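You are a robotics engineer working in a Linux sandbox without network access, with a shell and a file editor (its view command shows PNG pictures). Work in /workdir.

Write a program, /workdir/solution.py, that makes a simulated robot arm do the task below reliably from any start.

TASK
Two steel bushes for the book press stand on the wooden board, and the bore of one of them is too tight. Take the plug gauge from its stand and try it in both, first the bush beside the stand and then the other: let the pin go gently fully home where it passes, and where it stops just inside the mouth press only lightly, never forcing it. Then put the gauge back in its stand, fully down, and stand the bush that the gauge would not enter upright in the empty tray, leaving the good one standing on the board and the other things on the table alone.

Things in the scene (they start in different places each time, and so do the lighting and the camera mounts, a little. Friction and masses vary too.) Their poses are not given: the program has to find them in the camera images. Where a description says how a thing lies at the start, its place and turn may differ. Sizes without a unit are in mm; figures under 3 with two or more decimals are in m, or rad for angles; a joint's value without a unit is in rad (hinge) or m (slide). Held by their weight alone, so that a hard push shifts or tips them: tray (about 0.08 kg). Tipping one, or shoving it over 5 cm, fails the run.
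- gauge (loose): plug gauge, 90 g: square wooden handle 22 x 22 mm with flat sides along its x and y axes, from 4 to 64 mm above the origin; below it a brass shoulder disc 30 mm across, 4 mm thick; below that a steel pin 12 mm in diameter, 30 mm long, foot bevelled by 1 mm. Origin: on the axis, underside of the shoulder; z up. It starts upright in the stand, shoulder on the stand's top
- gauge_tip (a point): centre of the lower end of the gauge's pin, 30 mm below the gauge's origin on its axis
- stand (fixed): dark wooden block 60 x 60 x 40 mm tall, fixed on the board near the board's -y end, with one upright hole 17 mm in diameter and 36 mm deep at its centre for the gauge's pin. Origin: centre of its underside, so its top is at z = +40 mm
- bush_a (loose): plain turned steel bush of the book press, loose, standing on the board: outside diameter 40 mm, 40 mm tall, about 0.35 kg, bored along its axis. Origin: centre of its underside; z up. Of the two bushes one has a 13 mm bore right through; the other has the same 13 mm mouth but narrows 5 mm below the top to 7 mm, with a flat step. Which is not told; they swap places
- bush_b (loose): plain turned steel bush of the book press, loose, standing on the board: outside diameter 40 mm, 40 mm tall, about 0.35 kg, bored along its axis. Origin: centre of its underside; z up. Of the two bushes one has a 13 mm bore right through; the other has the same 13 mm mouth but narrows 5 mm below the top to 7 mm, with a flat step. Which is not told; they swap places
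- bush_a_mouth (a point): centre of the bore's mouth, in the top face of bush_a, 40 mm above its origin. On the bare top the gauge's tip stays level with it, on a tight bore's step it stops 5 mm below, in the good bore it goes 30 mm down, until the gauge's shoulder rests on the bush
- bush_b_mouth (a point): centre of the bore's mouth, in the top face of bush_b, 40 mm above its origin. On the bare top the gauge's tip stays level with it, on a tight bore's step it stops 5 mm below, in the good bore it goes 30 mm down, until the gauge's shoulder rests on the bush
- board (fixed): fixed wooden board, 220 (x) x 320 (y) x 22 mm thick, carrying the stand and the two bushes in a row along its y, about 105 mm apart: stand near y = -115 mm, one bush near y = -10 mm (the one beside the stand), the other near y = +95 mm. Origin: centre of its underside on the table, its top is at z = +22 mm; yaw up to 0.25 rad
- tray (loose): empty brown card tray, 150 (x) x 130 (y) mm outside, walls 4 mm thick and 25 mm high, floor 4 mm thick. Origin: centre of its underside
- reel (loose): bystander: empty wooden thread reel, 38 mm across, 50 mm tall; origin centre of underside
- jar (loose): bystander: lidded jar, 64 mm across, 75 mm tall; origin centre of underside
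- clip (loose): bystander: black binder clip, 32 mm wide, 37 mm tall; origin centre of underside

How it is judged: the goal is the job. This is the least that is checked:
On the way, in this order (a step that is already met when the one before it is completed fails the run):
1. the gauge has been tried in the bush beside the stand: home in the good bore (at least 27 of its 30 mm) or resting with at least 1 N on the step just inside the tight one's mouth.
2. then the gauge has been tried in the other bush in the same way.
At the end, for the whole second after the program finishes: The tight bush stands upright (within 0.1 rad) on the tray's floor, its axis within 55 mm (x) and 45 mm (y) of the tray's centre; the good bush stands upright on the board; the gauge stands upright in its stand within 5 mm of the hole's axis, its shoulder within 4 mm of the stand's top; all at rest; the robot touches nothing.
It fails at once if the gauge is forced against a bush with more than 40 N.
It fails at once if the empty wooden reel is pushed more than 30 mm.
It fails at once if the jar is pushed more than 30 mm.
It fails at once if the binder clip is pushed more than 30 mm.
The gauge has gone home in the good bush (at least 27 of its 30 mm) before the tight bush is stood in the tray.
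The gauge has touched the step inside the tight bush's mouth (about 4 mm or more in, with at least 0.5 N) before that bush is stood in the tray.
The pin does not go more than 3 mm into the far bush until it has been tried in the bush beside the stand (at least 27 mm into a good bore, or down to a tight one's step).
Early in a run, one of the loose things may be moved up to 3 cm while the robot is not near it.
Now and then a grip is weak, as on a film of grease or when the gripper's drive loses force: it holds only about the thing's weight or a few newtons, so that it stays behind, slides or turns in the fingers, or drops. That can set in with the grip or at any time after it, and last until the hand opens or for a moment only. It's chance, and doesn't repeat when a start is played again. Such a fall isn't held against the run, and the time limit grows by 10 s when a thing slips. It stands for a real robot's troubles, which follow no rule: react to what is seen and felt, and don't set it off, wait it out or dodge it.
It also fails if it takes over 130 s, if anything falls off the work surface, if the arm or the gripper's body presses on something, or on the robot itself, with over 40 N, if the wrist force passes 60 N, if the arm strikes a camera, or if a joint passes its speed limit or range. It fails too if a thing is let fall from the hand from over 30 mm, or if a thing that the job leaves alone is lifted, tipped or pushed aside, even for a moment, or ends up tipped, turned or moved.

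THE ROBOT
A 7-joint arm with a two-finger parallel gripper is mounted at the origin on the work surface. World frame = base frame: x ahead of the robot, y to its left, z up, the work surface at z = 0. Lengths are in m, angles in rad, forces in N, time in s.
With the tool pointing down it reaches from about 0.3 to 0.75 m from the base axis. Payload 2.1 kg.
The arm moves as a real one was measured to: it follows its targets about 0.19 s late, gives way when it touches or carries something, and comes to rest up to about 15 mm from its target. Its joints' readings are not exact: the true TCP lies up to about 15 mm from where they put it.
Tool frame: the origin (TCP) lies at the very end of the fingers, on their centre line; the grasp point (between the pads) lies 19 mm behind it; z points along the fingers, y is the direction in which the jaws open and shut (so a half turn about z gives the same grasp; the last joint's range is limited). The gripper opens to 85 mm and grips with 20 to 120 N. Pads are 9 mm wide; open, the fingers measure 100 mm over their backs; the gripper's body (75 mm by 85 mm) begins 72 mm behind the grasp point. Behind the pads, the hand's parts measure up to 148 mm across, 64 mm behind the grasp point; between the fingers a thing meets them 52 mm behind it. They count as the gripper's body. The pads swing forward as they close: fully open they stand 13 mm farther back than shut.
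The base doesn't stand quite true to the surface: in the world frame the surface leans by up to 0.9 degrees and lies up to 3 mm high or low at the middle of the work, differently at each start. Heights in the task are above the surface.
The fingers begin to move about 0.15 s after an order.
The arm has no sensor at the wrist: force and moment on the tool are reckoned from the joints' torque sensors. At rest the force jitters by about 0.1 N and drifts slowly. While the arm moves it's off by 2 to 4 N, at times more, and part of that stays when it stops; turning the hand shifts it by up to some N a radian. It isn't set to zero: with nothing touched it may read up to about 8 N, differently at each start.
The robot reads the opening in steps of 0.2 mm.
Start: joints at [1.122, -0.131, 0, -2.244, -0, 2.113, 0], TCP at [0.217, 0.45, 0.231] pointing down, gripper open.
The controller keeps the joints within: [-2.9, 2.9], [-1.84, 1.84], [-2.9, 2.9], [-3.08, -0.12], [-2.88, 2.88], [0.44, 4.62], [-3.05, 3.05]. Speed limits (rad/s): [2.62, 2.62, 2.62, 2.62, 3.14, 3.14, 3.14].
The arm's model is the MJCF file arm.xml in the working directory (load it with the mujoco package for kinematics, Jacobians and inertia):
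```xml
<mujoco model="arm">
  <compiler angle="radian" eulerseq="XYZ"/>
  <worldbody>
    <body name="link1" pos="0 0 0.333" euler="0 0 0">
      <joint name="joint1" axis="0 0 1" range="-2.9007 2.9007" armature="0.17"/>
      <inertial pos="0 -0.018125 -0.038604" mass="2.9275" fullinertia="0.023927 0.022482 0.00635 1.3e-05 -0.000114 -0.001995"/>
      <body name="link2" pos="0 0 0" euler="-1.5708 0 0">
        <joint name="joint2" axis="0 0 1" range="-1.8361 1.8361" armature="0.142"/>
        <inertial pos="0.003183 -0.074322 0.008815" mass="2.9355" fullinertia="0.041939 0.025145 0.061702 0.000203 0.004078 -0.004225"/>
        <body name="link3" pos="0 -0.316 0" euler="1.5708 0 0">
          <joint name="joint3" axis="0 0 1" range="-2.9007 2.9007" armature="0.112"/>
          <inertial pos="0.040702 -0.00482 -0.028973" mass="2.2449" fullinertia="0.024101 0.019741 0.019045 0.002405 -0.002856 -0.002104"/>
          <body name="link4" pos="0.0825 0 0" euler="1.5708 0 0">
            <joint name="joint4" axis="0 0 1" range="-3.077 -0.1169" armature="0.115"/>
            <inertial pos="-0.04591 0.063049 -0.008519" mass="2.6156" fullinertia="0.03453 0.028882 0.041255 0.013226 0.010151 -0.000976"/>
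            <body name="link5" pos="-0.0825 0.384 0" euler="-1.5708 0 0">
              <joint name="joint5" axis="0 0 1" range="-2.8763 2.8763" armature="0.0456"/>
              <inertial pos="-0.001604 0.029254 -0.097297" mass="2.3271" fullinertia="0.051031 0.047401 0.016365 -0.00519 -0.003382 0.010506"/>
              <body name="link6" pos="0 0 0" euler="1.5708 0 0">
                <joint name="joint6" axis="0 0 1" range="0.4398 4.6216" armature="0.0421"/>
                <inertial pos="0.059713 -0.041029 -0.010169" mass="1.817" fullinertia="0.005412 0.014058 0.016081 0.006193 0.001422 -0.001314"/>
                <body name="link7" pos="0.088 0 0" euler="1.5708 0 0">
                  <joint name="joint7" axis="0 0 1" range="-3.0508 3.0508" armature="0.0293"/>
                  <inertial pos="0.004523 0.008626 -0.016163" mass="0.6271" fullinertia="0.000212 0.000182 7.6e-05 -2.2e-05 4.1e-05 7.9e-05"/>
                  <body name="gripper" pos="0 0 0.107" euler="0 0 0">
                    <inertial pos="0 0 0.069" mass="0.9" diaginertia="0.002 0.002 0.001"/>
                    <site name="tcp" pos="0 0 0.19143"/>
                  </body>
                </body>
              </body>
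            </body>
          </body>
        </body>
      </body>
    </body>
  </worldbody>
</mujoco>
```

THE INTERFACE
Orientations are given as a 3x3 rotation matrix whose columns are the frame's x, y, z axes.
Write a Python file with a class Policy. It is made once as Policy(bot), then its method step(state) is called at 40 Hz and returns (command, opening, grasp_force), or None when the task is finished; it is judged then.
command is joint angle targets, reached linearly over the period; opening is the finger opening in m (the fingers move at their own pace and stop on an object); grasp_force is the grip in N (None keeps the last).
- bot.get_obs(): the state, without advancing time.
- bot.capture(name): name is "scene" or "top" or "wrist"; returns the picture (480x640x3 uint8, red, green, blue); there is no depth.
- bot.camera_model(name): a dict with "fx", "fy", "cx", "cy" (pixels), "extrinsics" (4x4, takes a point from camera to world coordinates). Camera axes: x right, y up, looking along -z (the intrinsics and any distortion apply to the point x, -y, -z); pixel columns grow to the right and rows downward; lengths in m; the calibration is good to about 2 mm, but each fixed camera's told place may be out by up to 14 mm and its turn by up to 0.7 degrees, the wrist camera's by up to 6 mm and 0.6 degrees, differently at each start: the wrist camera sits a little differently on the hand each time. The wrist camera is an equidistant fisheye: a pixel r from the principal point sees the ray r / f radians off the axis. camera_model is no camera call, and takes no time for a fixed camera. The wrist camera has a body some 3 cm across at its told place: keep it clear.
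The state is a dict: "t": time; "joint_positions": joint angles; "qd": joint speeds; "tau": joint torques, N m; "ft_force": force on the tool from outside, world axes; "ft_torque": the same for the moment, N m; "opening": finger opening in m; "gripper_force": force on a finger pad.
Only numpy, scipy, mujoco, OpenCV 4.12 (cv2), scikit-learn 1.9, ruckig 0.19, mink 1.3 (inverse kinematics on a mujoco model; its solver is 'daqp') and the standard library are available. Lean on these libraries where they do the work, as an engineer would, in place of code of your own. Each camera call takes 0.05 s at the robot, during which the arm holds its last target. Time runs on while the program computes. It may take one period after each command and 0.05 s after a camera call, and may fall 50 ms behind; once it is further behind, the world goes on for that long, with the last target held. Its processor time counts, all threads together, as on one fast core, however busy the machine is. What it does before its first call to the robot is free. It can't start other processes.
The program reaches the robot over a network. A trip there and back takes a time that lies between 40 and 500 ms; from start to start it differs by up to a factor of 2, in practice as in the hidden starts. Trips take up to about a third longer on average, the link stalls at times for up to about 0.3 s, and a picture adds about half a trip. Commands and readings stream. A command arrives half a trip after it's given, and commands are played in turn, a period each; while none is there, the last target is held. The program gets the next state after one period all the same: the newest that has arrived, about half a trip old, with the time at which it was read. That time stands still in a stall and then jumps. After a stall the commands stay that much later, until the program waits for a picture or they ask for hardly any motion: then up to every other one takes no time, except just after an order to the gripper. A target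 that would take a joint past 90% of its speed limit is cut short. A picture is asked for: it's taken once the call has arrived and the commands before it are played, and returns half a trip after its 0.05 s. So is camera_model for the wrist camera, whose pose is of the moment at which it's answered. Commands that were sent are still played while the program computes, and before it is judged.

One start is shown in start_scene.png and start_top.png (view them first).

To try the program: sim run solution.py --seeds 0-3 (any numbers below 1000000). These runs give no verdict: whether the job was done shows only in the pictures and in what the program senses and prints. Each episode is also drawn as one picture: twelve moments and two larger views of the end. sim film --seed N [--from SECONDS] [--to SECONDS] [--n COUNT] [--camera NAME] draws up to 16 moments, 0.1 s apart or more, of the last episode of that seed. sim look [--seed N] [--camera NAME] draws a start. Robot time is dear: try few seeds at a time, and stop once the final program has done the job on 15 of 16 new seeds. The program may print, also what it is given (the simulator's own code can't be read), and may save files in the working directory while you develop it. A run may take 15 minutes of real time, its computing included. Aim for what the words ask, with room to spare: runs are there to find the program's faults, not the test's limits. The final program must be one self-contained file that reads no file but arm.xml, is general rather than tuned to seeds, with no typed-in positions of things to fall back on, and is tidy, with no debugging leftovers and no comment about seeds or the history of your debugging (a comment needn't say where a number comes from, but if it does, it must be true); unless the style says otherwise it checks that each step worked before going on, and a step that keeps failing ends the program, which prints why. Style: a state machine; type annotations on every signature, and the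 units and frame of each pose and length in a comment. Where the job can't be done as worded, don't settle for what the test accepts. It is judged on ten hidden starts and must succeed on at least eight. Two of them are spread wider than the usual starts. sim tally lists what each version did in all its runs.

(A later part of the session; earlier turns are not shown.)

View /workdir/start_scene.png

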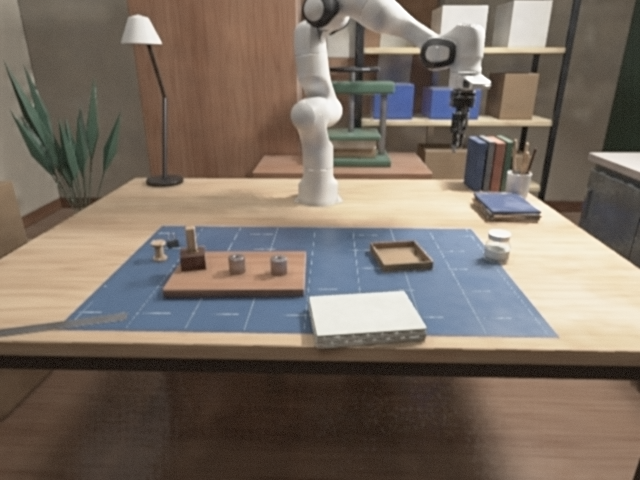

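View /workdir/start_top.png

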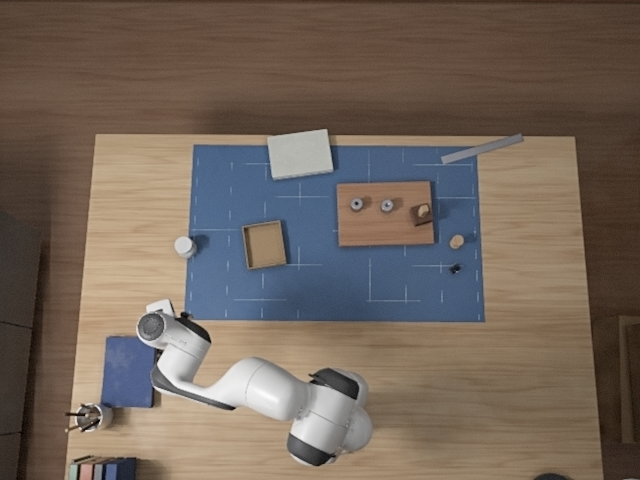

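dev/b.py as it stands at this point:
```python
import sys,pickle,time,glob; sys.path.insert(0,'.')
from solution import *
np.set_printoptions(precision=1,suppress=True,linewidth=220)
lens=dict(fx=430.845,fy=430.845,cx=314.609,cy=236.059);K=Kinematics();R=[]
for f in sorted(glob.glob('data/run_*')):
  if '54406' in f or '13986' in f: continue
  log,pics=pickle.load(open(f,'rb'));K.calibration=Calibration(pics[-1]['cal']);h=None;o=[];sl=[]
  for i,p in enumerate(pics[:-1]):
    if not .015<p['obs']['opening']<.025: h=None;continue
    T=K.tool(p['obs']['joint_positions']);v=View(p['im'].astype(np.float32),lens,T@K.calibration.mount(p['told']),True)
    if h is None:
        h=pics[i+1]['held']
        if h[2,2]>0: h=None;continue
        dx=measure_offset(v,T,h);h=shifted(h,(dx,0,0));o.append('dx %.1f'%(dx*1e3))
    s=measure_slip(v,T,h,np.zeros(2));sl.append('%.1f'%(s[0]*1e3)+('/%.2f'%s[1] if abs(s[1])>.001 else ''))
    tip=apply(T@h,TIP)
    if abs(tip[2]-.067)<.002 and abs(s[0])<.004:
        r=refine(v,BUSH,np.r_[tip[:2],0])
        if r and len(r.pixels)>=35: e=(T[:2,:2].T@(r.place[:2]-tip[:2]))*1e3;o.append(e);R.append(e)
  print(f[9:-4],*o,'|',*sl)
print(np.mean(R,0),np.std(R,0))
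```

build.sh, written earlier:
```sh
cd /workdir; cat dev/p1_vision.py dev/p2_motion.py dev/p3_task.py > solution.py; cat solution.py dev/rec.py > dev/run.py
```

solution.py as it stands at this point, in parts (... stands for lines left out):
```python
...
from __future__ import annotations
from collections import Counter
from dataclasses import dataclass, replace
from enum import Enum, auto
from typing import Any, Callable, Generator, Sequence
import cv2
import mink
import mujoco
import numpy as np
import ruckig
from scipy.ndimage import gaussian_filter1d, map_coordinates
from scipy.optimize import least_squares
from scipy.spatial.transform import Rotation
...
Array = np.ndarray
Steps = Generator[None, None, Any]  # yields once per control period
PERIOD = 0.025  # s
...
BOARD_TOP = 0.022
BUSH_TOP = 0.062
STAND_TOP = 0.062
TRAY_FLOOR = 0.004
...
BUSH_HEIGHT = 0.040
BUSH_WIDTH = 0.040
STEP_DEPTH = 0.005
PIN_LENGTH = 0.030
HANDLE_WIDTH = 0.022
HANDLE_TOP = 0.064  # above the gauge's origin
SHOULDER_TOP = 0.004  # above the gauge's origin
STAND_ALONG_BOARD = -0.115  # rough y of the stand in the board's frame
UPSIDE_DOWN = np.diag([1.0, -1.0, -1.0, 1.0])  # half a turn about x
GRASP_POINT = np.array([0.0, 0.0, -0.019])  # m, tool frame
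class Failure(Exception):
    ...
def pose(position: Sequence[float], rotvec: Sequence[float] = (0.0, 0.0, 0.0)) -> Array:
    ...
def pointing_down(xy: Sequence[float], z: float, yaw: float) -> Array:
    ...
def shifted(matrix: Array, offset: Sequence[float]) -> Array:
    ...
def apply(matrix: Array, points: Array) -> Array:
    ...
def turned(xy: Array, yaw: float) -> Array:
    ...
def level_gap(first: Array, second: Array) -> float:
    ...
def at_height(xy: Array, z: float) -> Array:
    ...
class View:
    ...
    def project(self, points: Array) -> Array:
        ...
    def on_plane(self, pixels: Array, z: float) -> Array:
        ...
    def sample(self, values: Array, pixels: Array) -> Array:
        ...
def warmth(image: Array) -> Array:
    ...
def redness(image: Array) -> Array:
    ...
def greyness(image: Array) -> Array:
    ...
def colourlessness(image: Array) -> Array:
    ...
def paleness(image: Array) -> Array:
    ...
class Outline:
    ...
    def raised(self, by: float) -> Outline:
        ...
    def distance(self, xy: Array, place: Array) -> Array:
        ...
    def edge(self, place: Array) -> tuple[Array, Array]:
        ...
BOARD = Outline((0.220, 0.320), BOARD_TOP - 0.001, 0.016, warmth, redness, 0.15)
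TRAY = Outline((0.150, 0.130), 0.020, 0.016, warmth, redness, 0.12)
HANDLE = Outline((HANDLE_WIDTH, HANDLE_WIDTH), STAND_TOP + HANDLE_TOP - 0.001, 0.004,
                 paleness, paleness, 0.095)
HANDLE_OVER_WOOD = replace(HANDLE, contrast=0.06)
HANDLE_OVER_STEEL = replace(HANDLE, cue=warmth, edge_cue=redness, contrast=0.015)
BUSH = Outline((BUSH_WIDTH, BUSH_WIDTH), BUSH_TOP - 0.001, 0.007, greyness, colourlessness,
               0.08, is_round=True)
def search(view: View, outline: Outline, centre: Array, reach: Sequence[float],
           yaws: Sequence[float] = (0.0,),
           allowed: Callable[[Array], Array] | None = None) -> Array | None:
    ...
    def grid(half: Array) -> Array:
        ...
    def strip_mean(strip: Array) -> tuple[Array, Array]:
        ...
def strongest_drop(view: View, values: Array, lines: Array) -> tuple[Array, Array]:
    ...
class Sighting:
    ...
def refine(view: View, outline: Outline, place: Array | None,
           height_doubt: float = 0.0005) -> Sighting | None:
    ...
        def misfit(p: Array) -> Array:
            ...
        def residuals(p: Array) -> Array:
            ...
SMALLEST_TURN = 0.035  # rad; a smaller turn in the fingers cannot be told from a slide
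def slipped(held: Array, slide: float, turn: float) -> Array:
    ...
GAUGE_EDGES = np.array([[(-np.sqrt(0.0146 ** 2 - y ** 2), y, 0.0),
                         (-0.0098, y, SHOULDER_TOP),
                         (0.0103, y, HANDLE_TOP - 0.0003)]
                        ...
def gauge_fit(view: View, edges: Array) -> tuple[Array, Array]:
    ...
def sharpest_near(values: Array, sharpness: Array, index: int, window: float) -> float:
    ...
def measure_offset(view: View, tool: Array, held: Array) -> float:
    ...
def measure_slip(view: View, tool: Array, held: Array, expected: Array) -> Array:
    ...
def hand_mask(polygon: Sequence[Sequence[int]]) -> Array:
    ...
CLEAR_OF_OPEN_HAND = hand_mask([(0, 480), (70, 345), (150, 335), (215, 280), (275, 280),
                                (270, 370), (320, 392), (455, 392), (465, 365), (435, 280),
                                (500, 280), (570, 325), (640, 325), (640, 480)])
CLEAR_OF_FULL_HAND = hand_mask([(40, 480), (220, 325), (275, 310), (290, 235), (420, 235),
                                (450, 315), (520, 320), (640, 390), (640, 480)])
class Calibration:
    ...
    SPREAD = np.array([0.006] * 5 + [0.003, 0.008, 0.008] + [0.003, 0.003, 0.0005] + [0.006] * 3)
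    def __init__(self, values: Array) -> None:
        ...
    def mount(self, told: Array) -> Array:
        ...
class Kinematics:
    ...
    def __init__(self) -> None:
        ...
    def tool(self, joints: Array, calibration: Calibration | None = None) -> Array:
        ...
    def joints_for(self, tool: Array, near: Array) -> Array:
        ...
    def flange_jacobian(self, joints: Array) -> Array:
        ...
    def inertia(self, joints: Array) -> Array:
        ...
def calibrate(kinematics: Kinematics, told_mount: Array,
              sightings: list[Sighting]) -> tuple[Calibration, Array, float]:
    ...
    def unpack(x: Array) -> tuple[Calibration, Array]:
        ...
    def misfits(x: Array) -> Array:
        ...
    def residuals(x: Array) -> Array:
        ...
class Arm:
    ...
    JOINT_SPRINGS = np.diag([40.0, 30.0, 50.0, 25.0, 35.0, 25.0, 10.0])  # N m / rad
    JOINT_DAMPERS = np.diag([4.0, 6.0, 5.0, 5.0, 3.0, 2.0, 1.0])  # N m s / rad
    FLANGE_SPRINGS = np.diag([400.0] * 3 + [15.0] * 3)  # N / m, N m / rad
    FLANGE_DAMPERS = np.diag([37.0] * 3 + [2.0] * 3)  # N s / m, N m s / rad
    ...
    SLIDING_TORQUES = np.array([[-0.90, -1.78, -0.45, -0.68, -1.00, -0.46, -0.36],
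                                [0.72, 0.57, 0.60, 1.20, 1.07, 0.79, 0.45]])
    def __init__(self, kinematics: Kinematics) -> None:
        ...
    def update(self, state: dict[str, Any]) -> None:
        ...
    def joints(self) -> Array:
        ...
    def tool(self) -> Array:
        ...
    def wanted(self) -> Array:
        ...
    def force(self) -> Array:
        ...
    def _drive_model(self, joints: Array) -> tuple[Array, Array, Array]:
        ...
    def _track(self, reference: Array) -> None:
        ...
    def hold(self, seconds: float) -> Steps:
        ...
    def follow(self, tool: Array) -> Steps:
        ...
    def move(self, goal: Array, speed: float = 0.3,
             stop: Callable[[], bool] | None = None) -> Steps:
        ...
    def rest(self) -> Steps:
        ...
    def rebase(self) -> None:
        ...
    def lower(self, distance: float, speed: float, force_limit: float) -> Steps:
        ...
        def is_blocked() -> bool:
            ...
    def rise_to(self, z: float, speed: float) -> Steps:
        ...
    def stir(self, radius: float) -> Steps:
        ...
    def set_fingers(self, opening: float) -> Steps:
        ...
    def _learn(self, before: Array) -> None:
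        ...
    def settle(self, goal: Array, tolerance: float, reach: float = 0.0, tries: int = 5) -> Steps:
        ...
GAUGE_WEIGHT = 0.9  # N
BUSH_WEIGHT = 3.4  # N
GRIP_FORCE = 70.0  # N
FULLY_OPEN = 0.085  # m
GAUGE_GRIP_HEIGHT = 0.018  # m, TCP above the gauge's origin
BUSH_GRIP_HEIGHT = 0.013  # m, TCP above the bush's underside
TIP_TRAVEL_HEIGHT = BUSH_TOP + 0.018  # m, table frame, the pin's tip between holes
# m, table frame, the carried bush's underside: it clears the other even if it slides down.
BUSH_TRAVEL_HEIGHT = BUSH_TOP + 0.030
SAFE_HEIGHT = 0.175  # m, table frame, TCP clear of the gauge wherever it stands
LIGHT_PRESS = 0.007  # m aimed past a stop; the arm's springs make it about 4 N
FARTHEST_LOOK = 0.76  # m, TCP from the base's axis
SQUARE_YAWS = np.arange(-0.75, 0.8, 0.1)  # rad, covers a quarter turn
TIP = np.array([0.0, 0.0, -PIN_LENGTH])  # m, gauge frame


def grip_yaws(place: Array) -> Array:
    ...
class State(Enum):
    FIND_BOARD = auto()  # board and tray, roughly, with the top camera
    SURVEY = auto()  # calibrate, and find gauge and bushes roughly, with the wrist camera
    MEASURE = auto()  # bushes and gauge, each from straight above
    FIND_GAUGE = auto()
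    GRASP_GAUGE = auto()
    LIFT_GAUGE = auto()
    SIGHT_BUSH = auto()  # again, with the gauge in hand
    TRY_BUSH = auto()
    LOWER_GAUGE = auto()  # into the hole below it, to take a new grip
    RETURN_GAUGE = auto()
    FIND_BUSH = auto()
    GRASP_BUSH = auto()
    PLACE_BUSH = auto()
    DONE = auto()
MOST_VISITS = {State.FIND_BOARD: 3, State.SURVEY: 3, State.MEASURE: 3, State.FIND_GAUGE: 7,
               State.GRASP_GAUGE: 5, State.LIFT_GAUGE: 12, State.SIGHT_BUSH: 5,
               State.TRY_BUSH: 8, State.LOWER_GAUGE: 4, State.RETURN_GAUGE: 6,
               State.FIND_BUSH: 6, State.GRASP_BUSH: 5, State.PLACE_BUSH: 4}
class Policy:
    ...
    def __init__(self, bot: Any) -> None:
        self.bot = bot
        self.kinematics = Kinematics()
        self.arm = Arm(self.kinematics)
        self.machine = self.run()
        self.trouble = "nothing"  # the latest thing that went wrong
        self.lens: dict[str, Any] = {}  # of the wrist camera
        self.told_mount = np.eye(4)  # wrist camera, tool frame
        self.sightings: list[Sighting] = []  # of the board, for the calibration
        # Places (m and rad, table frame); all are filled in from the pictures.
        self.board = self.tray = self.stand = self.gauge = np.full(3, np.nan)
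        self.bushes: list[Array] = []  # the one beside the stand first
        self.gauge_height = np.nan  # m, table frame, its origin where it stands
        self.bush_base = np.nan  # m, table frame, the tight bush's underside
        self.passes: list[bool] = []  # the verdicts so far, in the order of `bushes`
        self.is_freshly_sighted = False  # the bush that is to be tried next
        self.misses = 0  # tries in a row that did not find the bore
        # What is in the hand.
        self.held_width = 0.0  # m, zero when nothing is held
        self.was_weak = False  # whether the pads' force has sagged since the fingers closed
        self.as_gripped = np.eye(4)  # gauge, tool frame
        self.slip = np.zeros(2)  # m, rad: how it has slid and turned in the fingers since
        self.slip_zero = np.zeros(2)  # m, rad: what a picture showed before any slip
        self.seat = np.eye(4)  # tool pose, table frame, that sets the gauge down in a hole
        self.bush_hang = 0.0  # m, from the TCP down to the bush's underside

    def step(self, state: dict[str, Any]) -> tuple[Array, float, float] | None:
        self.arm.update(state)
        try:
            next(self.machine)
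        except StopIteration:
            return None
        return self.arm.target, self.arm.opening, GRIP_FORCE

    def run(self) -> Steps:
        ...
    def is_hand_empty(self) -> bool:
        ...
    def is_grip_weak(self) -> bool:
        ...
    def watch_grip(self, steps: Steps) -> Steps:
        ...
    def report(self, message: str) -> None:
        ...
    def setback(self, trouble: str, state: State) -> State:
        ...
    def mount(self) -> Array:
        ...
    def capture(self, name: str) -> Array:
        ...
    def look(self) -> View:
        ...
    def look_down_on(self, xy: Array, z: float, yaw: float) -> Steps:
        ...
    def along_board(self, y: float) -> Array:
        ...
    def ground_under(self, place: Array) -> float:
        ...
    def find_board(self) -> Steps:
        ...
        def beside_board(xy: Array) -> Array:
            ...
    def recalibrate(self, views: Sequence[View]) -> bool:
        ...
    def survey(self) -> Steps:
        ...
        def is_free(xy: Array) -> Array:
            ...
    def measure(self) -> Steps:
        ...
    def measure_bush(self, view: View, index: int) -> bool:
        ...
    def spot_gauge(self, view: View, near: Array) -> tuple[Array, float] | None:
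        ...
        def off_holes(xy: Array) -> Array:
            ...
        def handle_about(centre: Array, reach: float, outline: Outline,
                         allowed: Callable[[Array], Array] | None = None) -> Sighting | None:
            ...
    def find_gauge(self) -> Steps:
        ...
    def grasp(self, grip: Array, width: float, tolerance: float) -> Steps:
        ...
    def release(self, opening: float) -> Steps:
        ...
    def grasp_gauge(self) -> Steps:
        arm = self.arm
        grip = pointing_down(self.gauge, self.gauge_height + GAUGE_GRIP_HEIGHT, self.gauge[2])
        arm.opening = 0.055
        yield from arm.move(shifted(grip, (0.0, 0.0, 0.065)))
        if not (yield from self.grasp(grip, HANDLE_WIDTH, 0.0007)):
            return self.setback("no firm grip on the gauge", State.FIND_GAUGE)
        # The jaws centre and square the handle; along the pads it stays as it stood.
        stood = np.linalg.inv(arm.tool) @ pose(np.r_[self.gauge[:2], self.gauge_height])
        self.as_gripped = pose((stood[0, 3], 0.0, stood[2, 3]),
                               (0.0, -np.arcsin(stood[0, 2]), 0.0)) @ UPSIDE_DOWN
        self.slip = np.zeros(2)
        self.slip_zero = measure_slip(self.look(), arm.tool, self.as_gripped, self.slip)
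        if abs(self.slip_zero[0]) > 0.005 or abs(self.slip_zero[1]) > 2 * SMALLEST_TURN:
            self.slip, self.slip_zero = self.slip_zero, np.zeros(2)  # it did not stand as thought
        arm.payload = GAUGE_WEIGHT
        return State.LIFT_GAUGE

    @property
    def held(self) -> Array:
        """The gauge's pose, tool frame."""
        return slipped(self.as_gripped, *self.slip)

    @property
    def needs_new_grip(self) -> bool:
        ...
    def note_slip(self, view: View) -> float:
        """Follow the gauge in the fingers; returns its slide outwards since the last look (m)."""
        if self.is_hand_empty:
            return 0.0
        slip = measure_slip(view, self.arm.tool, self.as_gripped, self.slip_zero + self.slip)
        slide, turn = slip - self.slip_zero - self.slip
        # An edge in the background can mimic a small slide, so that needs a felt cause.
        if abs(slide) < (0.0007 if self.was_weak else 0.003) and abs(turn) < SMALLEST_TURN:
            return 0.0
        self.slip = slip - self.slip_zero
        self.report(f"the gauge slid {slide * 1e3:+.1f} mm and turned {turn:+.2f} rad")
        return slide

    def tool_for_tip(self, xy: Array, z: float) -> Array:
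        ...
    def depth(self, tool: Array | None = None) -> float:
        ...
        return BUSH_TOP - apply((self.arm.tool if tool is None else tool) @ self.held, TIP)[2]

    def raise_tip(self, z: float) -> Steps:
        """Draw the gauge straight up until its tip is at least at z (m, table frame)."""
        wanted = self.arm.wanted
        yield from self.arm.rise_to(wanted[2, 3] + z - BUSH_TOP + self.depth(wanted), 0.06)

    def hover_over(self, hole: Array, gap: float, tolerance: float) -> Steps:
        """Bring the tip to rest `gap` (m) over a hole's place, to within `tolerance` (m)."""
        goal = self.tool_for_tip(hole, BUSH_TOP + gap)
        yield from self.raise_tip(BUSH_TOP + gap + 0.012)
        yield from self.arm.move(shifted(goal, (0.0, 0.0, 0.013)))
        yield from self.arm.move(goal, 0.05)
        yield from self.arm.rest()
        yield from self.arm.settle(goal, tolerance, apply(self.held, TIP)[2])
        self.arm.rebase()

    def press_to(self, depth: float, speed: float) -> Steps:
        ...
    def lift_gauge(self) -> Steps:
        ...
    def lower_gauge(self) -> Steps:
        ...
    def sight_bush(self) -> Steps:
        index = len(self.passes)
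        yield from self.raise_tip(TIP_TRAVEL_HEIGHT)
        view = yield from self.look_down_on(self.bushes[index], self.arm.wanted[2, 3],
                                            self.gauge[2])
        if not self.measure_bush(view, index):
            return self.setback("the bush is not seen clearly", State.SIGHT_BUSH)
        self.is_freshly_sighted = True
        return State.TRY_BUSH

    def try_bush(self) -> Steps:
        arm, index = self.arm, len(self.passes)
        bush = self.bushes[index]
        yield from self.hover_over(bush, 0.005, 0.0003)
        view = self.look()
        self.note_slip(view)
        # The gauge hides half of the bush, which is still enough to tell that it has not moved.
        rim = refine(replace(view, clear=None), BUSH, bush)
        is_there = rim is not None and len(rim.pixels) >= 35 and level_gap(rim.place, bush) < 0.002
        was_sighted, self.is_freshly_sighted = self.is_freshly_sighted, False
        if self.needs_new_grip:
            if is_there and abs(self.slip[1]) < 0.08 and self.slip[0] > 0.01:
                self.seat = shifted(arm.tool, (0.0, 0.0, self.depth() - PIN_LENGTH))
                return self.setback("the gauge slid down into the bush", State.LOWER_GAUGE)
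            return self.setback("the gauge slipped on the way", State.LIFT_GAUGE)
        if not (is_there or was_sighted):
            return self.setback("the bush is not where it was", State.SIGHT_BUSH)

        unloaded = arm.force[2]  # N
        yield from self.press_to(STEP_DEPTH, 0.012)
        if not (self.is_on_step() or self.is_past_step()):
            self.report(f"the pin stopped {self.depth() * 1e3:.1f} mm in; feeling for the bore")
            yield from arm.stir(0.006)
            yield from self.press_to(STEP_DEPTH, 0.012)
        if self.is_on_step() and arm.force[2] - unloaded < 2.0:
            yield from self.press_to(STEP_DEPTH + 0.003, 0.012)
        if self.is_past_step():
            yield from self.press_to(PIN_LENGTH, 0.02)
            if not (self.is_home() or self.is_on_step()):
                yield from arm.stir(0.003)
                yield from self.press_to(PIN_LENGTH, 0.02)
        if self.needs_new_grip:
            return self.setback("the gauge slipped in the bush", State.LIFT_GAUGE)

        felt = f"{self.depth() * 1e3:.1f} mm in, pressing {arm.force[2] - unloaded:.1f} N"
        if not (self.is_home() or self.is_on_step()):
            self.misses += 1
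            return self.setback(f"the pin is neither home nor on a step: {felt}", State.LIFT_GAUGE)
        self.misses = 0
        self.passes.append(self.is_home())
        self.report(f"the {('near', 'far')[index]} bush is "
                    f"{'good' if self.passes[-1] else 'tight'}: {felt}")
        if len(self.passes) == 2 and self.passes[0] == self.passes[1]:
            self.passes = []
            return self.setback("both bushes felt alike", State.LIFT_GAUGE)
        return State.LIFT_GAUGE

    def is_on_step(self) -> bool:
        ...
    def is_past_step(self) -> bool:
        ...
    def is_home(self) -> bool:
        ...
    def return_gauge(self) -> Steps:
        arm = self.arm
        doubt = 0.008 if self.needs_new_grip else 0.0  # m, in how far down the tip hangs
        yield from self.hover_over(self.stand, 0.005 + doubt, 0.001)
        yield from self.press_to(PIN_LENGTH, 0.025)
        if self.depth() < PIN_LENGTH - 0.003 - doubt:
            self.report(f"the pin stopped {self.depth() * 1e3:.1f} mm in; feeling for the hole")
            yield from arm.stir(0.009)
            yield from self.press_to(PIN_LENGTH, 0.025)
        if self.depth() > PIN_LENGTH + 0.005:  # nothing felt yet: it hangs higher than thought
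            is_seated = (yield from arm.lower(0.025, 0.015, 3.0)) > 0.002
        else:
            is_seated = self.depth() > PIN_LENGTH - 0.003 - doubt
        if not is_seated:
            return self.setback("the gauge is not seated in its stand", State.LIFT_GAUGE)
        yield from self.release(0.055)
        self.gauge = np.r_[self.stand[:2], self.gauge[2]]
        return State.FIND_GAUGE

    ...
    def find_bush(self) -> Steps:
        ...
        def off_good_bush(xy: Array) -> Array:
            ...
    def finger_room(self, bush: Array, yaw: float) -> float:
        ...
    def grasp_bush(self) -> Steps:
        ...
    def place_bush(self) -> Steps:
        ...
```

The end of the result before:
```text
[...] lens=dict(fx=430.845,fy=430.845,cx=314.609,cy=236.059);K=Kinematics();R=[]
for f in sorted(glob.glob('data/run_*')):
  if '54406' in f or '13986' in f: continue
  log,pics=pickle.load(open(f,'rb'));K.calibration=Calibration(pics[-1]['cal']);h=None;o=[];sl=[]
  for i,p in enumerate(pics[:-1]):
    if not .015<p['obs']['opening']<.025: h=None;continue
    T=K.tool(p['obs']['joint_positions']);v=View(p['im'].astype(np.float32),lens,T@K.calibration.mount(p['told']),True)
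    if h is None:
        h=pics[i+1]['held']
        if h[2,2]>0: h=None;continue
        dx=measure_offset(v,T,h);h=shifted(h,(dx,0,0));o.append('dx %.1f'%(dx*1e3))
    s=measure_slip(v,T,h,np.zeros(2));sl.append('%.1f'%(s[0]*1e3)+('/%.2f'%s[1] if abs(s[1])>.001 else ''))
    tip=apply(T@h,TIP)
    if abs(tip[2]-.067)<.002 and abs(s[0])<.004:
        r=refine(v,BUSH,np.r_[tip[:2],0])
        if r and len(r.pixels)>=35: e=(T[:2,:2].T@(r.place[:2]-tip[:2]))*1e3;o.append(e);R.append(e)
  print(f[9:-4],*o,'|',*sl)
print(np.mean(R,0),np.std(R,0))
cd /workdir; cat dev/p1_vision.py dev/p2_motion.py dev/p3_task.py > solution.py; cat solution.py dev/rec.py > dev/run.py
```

```bash
cd /workdir && sed -n 300,342p dev/p3_task.py; python dev/b.py; cat dev/rec.py dev/inj.py
```

```text
            found = refine(view, outline, rough, 0.02)
            return found if found and len(found.pixels) >= 42 else None

        if found := handle_about(self.stand, 0.03, HANDLE):
            is_in_hole = (level_gap(found.place, self.stand) < 0.0045
                          and found.height < HANDLE.height + 0.018)
            return found.place, STAND_TOP if is_in_hole else STAND_TOP + PIN_LENGTH
        for bush in self.bushes:
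            if found := handle_about(bush, 0.012, HANDLE_OVER_STEEL):
                is_home = found.height < HANDLE.height + 0.009
                return found.place, BUSH_TOP if is_home else BUSH_TOP + PIN_LENGTH - STEP_DEPTH
        on_its_pin = self.ground_under(near) + PIN_LENGTH
        found = handle_about(near, 0.06, HANDLE_OVER_WOOD.raised(on_its_pin - STAND_TOP), off_holes)
        return found and (found.place, on_its_pin)

    def find_gauge(self) -> Steps:
        self.arm.opening = FULLY_OPEN
        yield from self.arm.hold(0.3)
        yield from self.arm.rise_to(SAFE_HEIGHT, 0.25)
        yaw = self.gauge[2]
        holes = [hole for hole in [self.stand] + self.bushes if level_gap(hole, self.gauge) > 0.02]
        for near in [self.gauge] + holes:
            found = self.spot_gauge((yield from self.look_down_on(near, SAFE_HEIGHT, yaw)), near)
            if found and level_gap(found[0], near) > 0.008:
                near = found[0]
                view = yield from self.look_down_on(near, SAFE_HEIGHT, yaw)
                found = self.spot_gauge(view, near)
            if found:
                self.gauge, self.gauge_height = found
                break
        else:
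            raise Failure("the gauge is not standing anywhere; it may have fallen over")
        is_in_stand = self.gauge_height == STAND_TOP and level_gap(self.gauge, self.stand) < 0.01
        return State.FIND_BUSH if is_in_stand and len(self.passes) == 2 else State.GRASP_GAUGE

    def grasp(self, grip: Array, width: float, tolerance: float) -> Steps:
        """From above, close on a thing `width` (m) wide at the tool pose `grip` (table frame).

        `tolerance` is for the hand's position (m). Returns whether the thing is firmly held.
        """
        arm = self.arm
        lag = yield from arm.lower(arm.wanted[2, 3] - grip[2, 3], 0.1, 10.0)
        if lag > 0.008:
13016 dx 0.7 | 0.0 -0.1 0.2 -0.2 -0.0 0.1 -0.0 -0.0 -1.9 -0.0
20645 dx 0.7 | -0.0 0.1 0.1 -0.3 -1.2 -0.7 -0.7 -0.8/-0.05 -1.1/-0.04 -0.9
26032 dx 0.3 | 0.0 -0.0 0.3 -0.2 -0.1 -0.1 0.2 0.2 0.4 -0.1
28742 dx 0.7 [0.1 0. ] [ 0.2 -0.1] | -0.0 -0.1 0.1 0.0 -0.1 1.4 0.3 0.2 0.3 -0.0
31095 dx 0.3 | -0.2 -0.1 0.0 -1.1 -1.0 -0.7 -0.8 -0.9 -1.0 -0.6
31776 dx 0.3 [ 0.3 -0. ] [ 0.6 -0.1] | 0.0 -0.1 0.1 0.1 0.1 0.2 0.4 0.4 0.5 -0.0
31847 dx 0.5 [0.8 0.1] [0.2 0.1] | 0.0 1.0 0.2 0.1 0.0 0.2 0.4 0.3 0.4 0.0
3198 dx 0.3 | 0.0 3.5 3.5 3.5 3.5 3.8 3.7 3.2 3.7 3.4
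37686 dx 0.6 dx 0.4 [ 0.3 -0.2] [ 0.2 -0.5] | 0.1 13.2 13.2 0.1 -0.1 -0.0 0.0 0.0 0.1 0.2 0.1 0.1 0.1
40946 dx 0.4 dx 0.3 | 0.0 2.1 2.6 2.4 2.3 0.9 0.0 0.3 0.2 -0.0 -0.1 -0.2 0.2 0.3 0.3 -0.0
52061 dx 0.4 [ 0.6 -0.4] [ 0.3 -0.1] | -0.0 0.0 0.1 0.1 0.2 0.3 0.3 0.2 0.3 -0.1
55702 dx 2.4 | 0.0 -0.0 0.3
5941 dx 0.2 [-0.  -0.7] [ 0.1 -0.7] | 0.0 0.3 0.2 0.3 0.2 0.3 0.3 -0.1
60288 dx 0.3 | 0.0 -0.0 0.3 0.0 -0.0 0.2 0.3 -0.0 0.0 -0.1
64288 dx 0.4 [ 0.1 -0.1] [ 0.4 -0.4] | 0.0 -0.0 0.0 0.0 0.0 0.0 -0.0 -0.1 -0.0 0.0
67336 dx 0.7 dx 0.6 [ 0.5 -0.1] [-0.1 -0.3] | 0.0 0.0 0.0 0.0 0.2 0.2 0.3 0.4 0.5 0.1 0.4 0.0
68164 dx 0.4 [ 0.3 -0.2] [ 0.  -0.2] | 0.5 0.4 1.9 1.9 1.4 0.6 0.7 0.7 0.6 0.4
69380 dx 0.1 | 0.0 -0.0 0.3 -0.0 -0.1 0.3 0.3 -1.0 0.3 -0.0
71211 dx 0.2 [ 0.7 -0.4] [ 0.4 -0.4] | 0.3 0.7 0.0 -0.0 0.0 0.4 0.4 0.4 0.5 0.6
73360 dx -0.2 | -0.0 -0.2 -0.3 -1.6 -1.5 -1.6 -1.5 -1.3 -1.3 -1.3
87706 dx 0.4 [ 0.1 -0.2] [ 0.3 -0.2] | 0.0 0.6 -0.0 -0.1 -0.1 0.0 -0.0 -0.1 -0.0 0.0
90840 dx 0.6 [-0. -0.] [ 0.3 -0.1] | 0.0 -0.1 0.5 -0.0 -0.1 0.5 -0.1 -0.3
96287 dx 0.7 | 0.0 0.1 0.4 0.1 0.2 0.4 0.2 0.2 -0.0 0.0
96877 dx 0.8 [-3.5 -2.9] [-0.3 -0.2] [-0.  -0.2] | 0.0 0.1 -0.0 0.1 -0.0 -0.0 -0.1 -0.0 0.1 0.1 -0.1 -0.1 -0.1 0.0
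[ 0.1 -0.3] [0.7 0.5]

import pickle as _pk, os as _os
np.set_printoptions(precision=4,suppress=True,linewidth=200)
_P=Policy
class _Bot:
    def __init__(s,bot,p): s.b=bot;s.p=p
    def get_obs(s): return s.b.get_obs()
    def camera_model(s,n): return s.b.camera_model(n)
    def capture(s,n):
        im=s.b.capture(n);p=s.p
        if not hasattr(p,'key'): p.key=int(abs(s.b.camera_model('top')['extrinsics'][0,3])*1e7)%100000; print('key',p.key)
        p.pics.append(dict(name=n,im=im,obs=s.b.get_obs(),cal=p.kinematics.calibration.values.copy(),held=p.as_gripped,told=getattr(p,'told_mount',None),model=s.b.camera_model(n) if n!='wrist' else None,cmd_open=p.arm.opening))
        return im
class Policy(_P):
    def __init__(s,bot):
        s.pics=[];s.log=[];super().__init__(_Bot(bot,s))
    def dump(s): _pk.dump((s.log,s.pics),open('/workdir/data/run_%d.pkl'%s.key,'wb'))
    def step(s,st):
        try: r=super().step(st)
        except Exception: s.dump(); raise
        if r is None or (st['t']>128 and not hasattr(s,'dd')): s.dd=1; s.dump()
        w=bool(s.held_width and st['gripper_force']<50)
        if w!=getattr(s,'w',False) and s.held_width: print('   [%.1f grip %.0f]'%(st['t'],st['gripper_force']))
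        s.w=w
        s.log.append((st,s.arm.target.copy(),s.arm.reference.copy(),s.arm.opening))
        return r
    def watch_grip(s,steps):
        t=s.arm.state['t'];r=yield from super().watch_grip(steps)
        s.tl=getattr(s,'tl','')+'%s %.1f|'%(steps.__name__,s.arm.state['t']-t)
        if r is State.DONE: print(s.tl)
        return r
_R=Policy
class Policy(_R):
    """FAULTS: (state, visit, delay, duration) open the fingers; or (state, visit, 'off', dx, dy)."""
    def watch_grip(s,steps):
        s.vis=getattr(s,'vis',Counter());s.vis[steps.__name__]+=1;s.cur=(steps.__name__,s.vis[steps.__name__]);s.tick=0
        return (yield from super().watch_grip(steps))
    def hover_over(s,hole,gap,tol):
        for f in FAULTS:
            if f[:2]==s.cur and f[2]=='off': hole=hole+[f[3],f[4],0];print('   INJECT',f)
        yield from super().hover_over(hole,gap,tol)
    def step(s,st):
        r=super().step(st);s.tick+=1
        for f in FAULTS:
            if f[:2]==s.cur and f[2]!='off' and s.tick==int(f[2]*40)+1: s.until=int(f[3]*40);print('   INJECT',f)
        if r and getattr(s,'until',0)>0:
            s.until-=1
            if s.held_width: return r[0],s.held_width+.003,r[2]
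        return r
```

```bash
cd /workdir && python - <<'E'
p='dev/p3_task.py';s=open(p).read()
def R(a,b):
    global s
    assert s.count(a)==1,a
    s=s.replace(a,b)
R('''        self.slip_zero = np.zeros(2)  # m, rad: what a picture showed before any slip
''','')
R('''        self.gauge_height = np.nan  # m, table frame, its origin where it stands
''','''        self.sight_error = np.zeros(3)  # where the hand finds a thing, less where it was seen
        self.gauge_height = np.nan  # m, table frame, its origin where it stands
''')
R('''        self.slip = np.zeros(2)
        self.slip_zero = measure_slip(self.look(), arm.tool, self.as_gripped, self.slip)
        if abs(self.slip_zero[0]) > 0.005 or abs(self.slip_zero[1]) > 2 * SMALLEST_TURN:
            self.slip, self.slip_zero = self.slip_zero, np.zeros(2)  # it did not stand as thought
        arm.payload = GAUGE_WEIGHT
        return State.LIFT_GAUGE
''','''        self.slip = np.zeros(2)
        arm.payload = GAUGE_WEIGHT
        view = self.look()
        if not self.is_gauge_in_stand:
            slip = measure_slip(view, arm.tool, self.as_gripped, self.slip)
            if abs(slip[0]) > 0.005 or abs(slip[1]) > 2 * SMALLEST_TURN:
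                self.slip = slip  # it did not stand as thought
                return State.LIFT_GAUGE
        offset = measure_offset(view, arm.tool, self.as_gripped)
        self.as_gripped = shifted(self.as_gripped, (offset, 0.0, 0.0))
        if self.is_gauge_in_stand:
            self.sight_error = np.r_[offset * arm.tool[:2, 0], 0.0]
        return State.LIFT_GAUGE
''')
R('''        is_in_stand = self.gauge_height == STAND_TOP and level_gap(self.gauge, self.stand) < 0.01
        return State.FIND_BUSH if is_in_stand and len(self.passes) == 2 else State.GRASP_GAUGE
''','''        is_put_away = self.is_gauge_in_stand and len(self.passes) == 2
        return State.FIND_BUSH if is_put_away else State.GRASP_GAUGE

    @property
    def is_gauge_in_stand(self) -> bool:
        """Whether it stood fully down in its stand when it was last seen standing."""
        return self.gauge_height == STAND_TOP and level_gap(self.gauge, self.stand) < 0.01
''')
R('''        slip = measure_slip(view, self.arm.tool, self.as_gripped, self.slip_zero + self.slip)
        slide, turn = slip - self.slip_zero - self.slip
''','''        slip = measure_slip(view, self.arm.tool, self.as_gripped, self.slip)
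        slide, turn = slip - self.slip
''')
R("self.slip = slip - self.slip_zero\n","self.slip = slip\n")
R('''    def hover_over(self, hole: Array, gap: float, tolerance: float) -> Steps:
        """Bring the tip to rest `gap` (m) over a hole's place, to within `tolerance` (m)."""
        goal = self.tool_for_tip(hole, BUSH_TOP + gap)
''','''    def steady_over(self, hole: Array, gap: float, tolerance: float) -> Steps:
        """From close by, set the tip `gap` (m) over a hole's place, to within `tolerance` (m)."""
        yield from self.arm.settle(self.tool_for_tip(hole, BUSH_TOP + gap), tolerance,
                                   apply(self.held, TIP)[2])
        self.arm.rebase()

    def hover_over(self, hole: Array, gap: float, tolerance: float) -> Steps:
        """Bring the tip to rest `gap` (m) over a hole's place, to within `tolerance` (m)."""
        goal = self.tool_for_tip(hole, BUSH_TOP + gap)
''')
R('''        yield from self.arm.settle(goal, tolerance, apply(self.held, TIP)[2])
        self.arm.rebase()
''','''        yield from self.steady_over(hole, gap, tolerance)
''')
R('''        bush = self.bushes[index]
        yield from self.hover_over(bush, 0.005, 0.0003)
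''','''        bush = self.bushes[index] + self.sight_error
        yield from self.hover_over(bush, HOVER_GAP, 0.0003)
''')
R('''which is still enough to tell that it has not moved.''','''which is still enough to check the aim.''')
R("level_gap(rim.place, bush) < 0.002\n","level_gap(rim.place, bush) < 0.003\n")
R('''State.SIGHT_BUSH)

        unloaded''','''State.SIGHT_BUSH)
        if is_there and level_gap(rim.place, bush) > 0.001:
            self.report(f"correcting the aim by {level_gap(rim.place, bush) * 1e3:.1f} mm")
            yield from self.steady_over(rim.place, HOVER_GAP, 0.0003)

        unloaded''')
R("hover_over(self.stand, 0.005 + doubt, 0.001)","hover_over(self.stand + self.sight_error, HOVER_GAP + doubt, 0.001)")
R('''        else:
            is_seated = self.depth() > PIN_LENGTH - 0.003 - doubt
''','''        else:  # only the shoulder can stop a pin that is this far into the wide hole
            is_seated = self.depth() > PIN_LENGTH / 2
''')
R('''LIGHT_PRESS =''','''HOVER_GAP = 0.005  # m, from the pin's tip down to a mouth while the aim is checked
LIGHT_PRESS =''')
open(p,'w').write(s)
E
sh dev/build.sh; awk 'length>100' solution.py; grep -n slip_zero solution.py; sim run dev/run.py --seeds 1006 2>&1 | tail -40
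```

```text
seed 1006: ran (79.19 s, 0.45 s of it while the program computed)
  peaks (forces smoothed over 0.04 s; joint_speed as a share of its limit): {'wrist_N': 6.64, 'joint_speed': 0.65}
  printed:
    key 55702
     30.5 s  the near bush is tight: 5.5 mm in, pressing 4.6 N
     36.4 s  correcting the aim by 1.1 mm
     45.2 s  the far bush is good: 30.1 mm in, pressing 5.0 N
    find_board 1.1|survey 6.3|measure 7.0|grasp_gauge 5.4|lift_gauge 2.1|try_bush 8.7|lift_gauge 1.7|try_bush 12.9|lift_gauge 2.1|return_gauge 7.3|find_gauge 3.3|find_bush 2.1|grasp_bush 5.8|place_bush 8.7|find_bush 3.1|
     77.6 s  done: the tight bush is in the tray and the gauge in its stand
seed 1006 drawn, picture: /workdir/pics/film_62_1006.png
1 run
```

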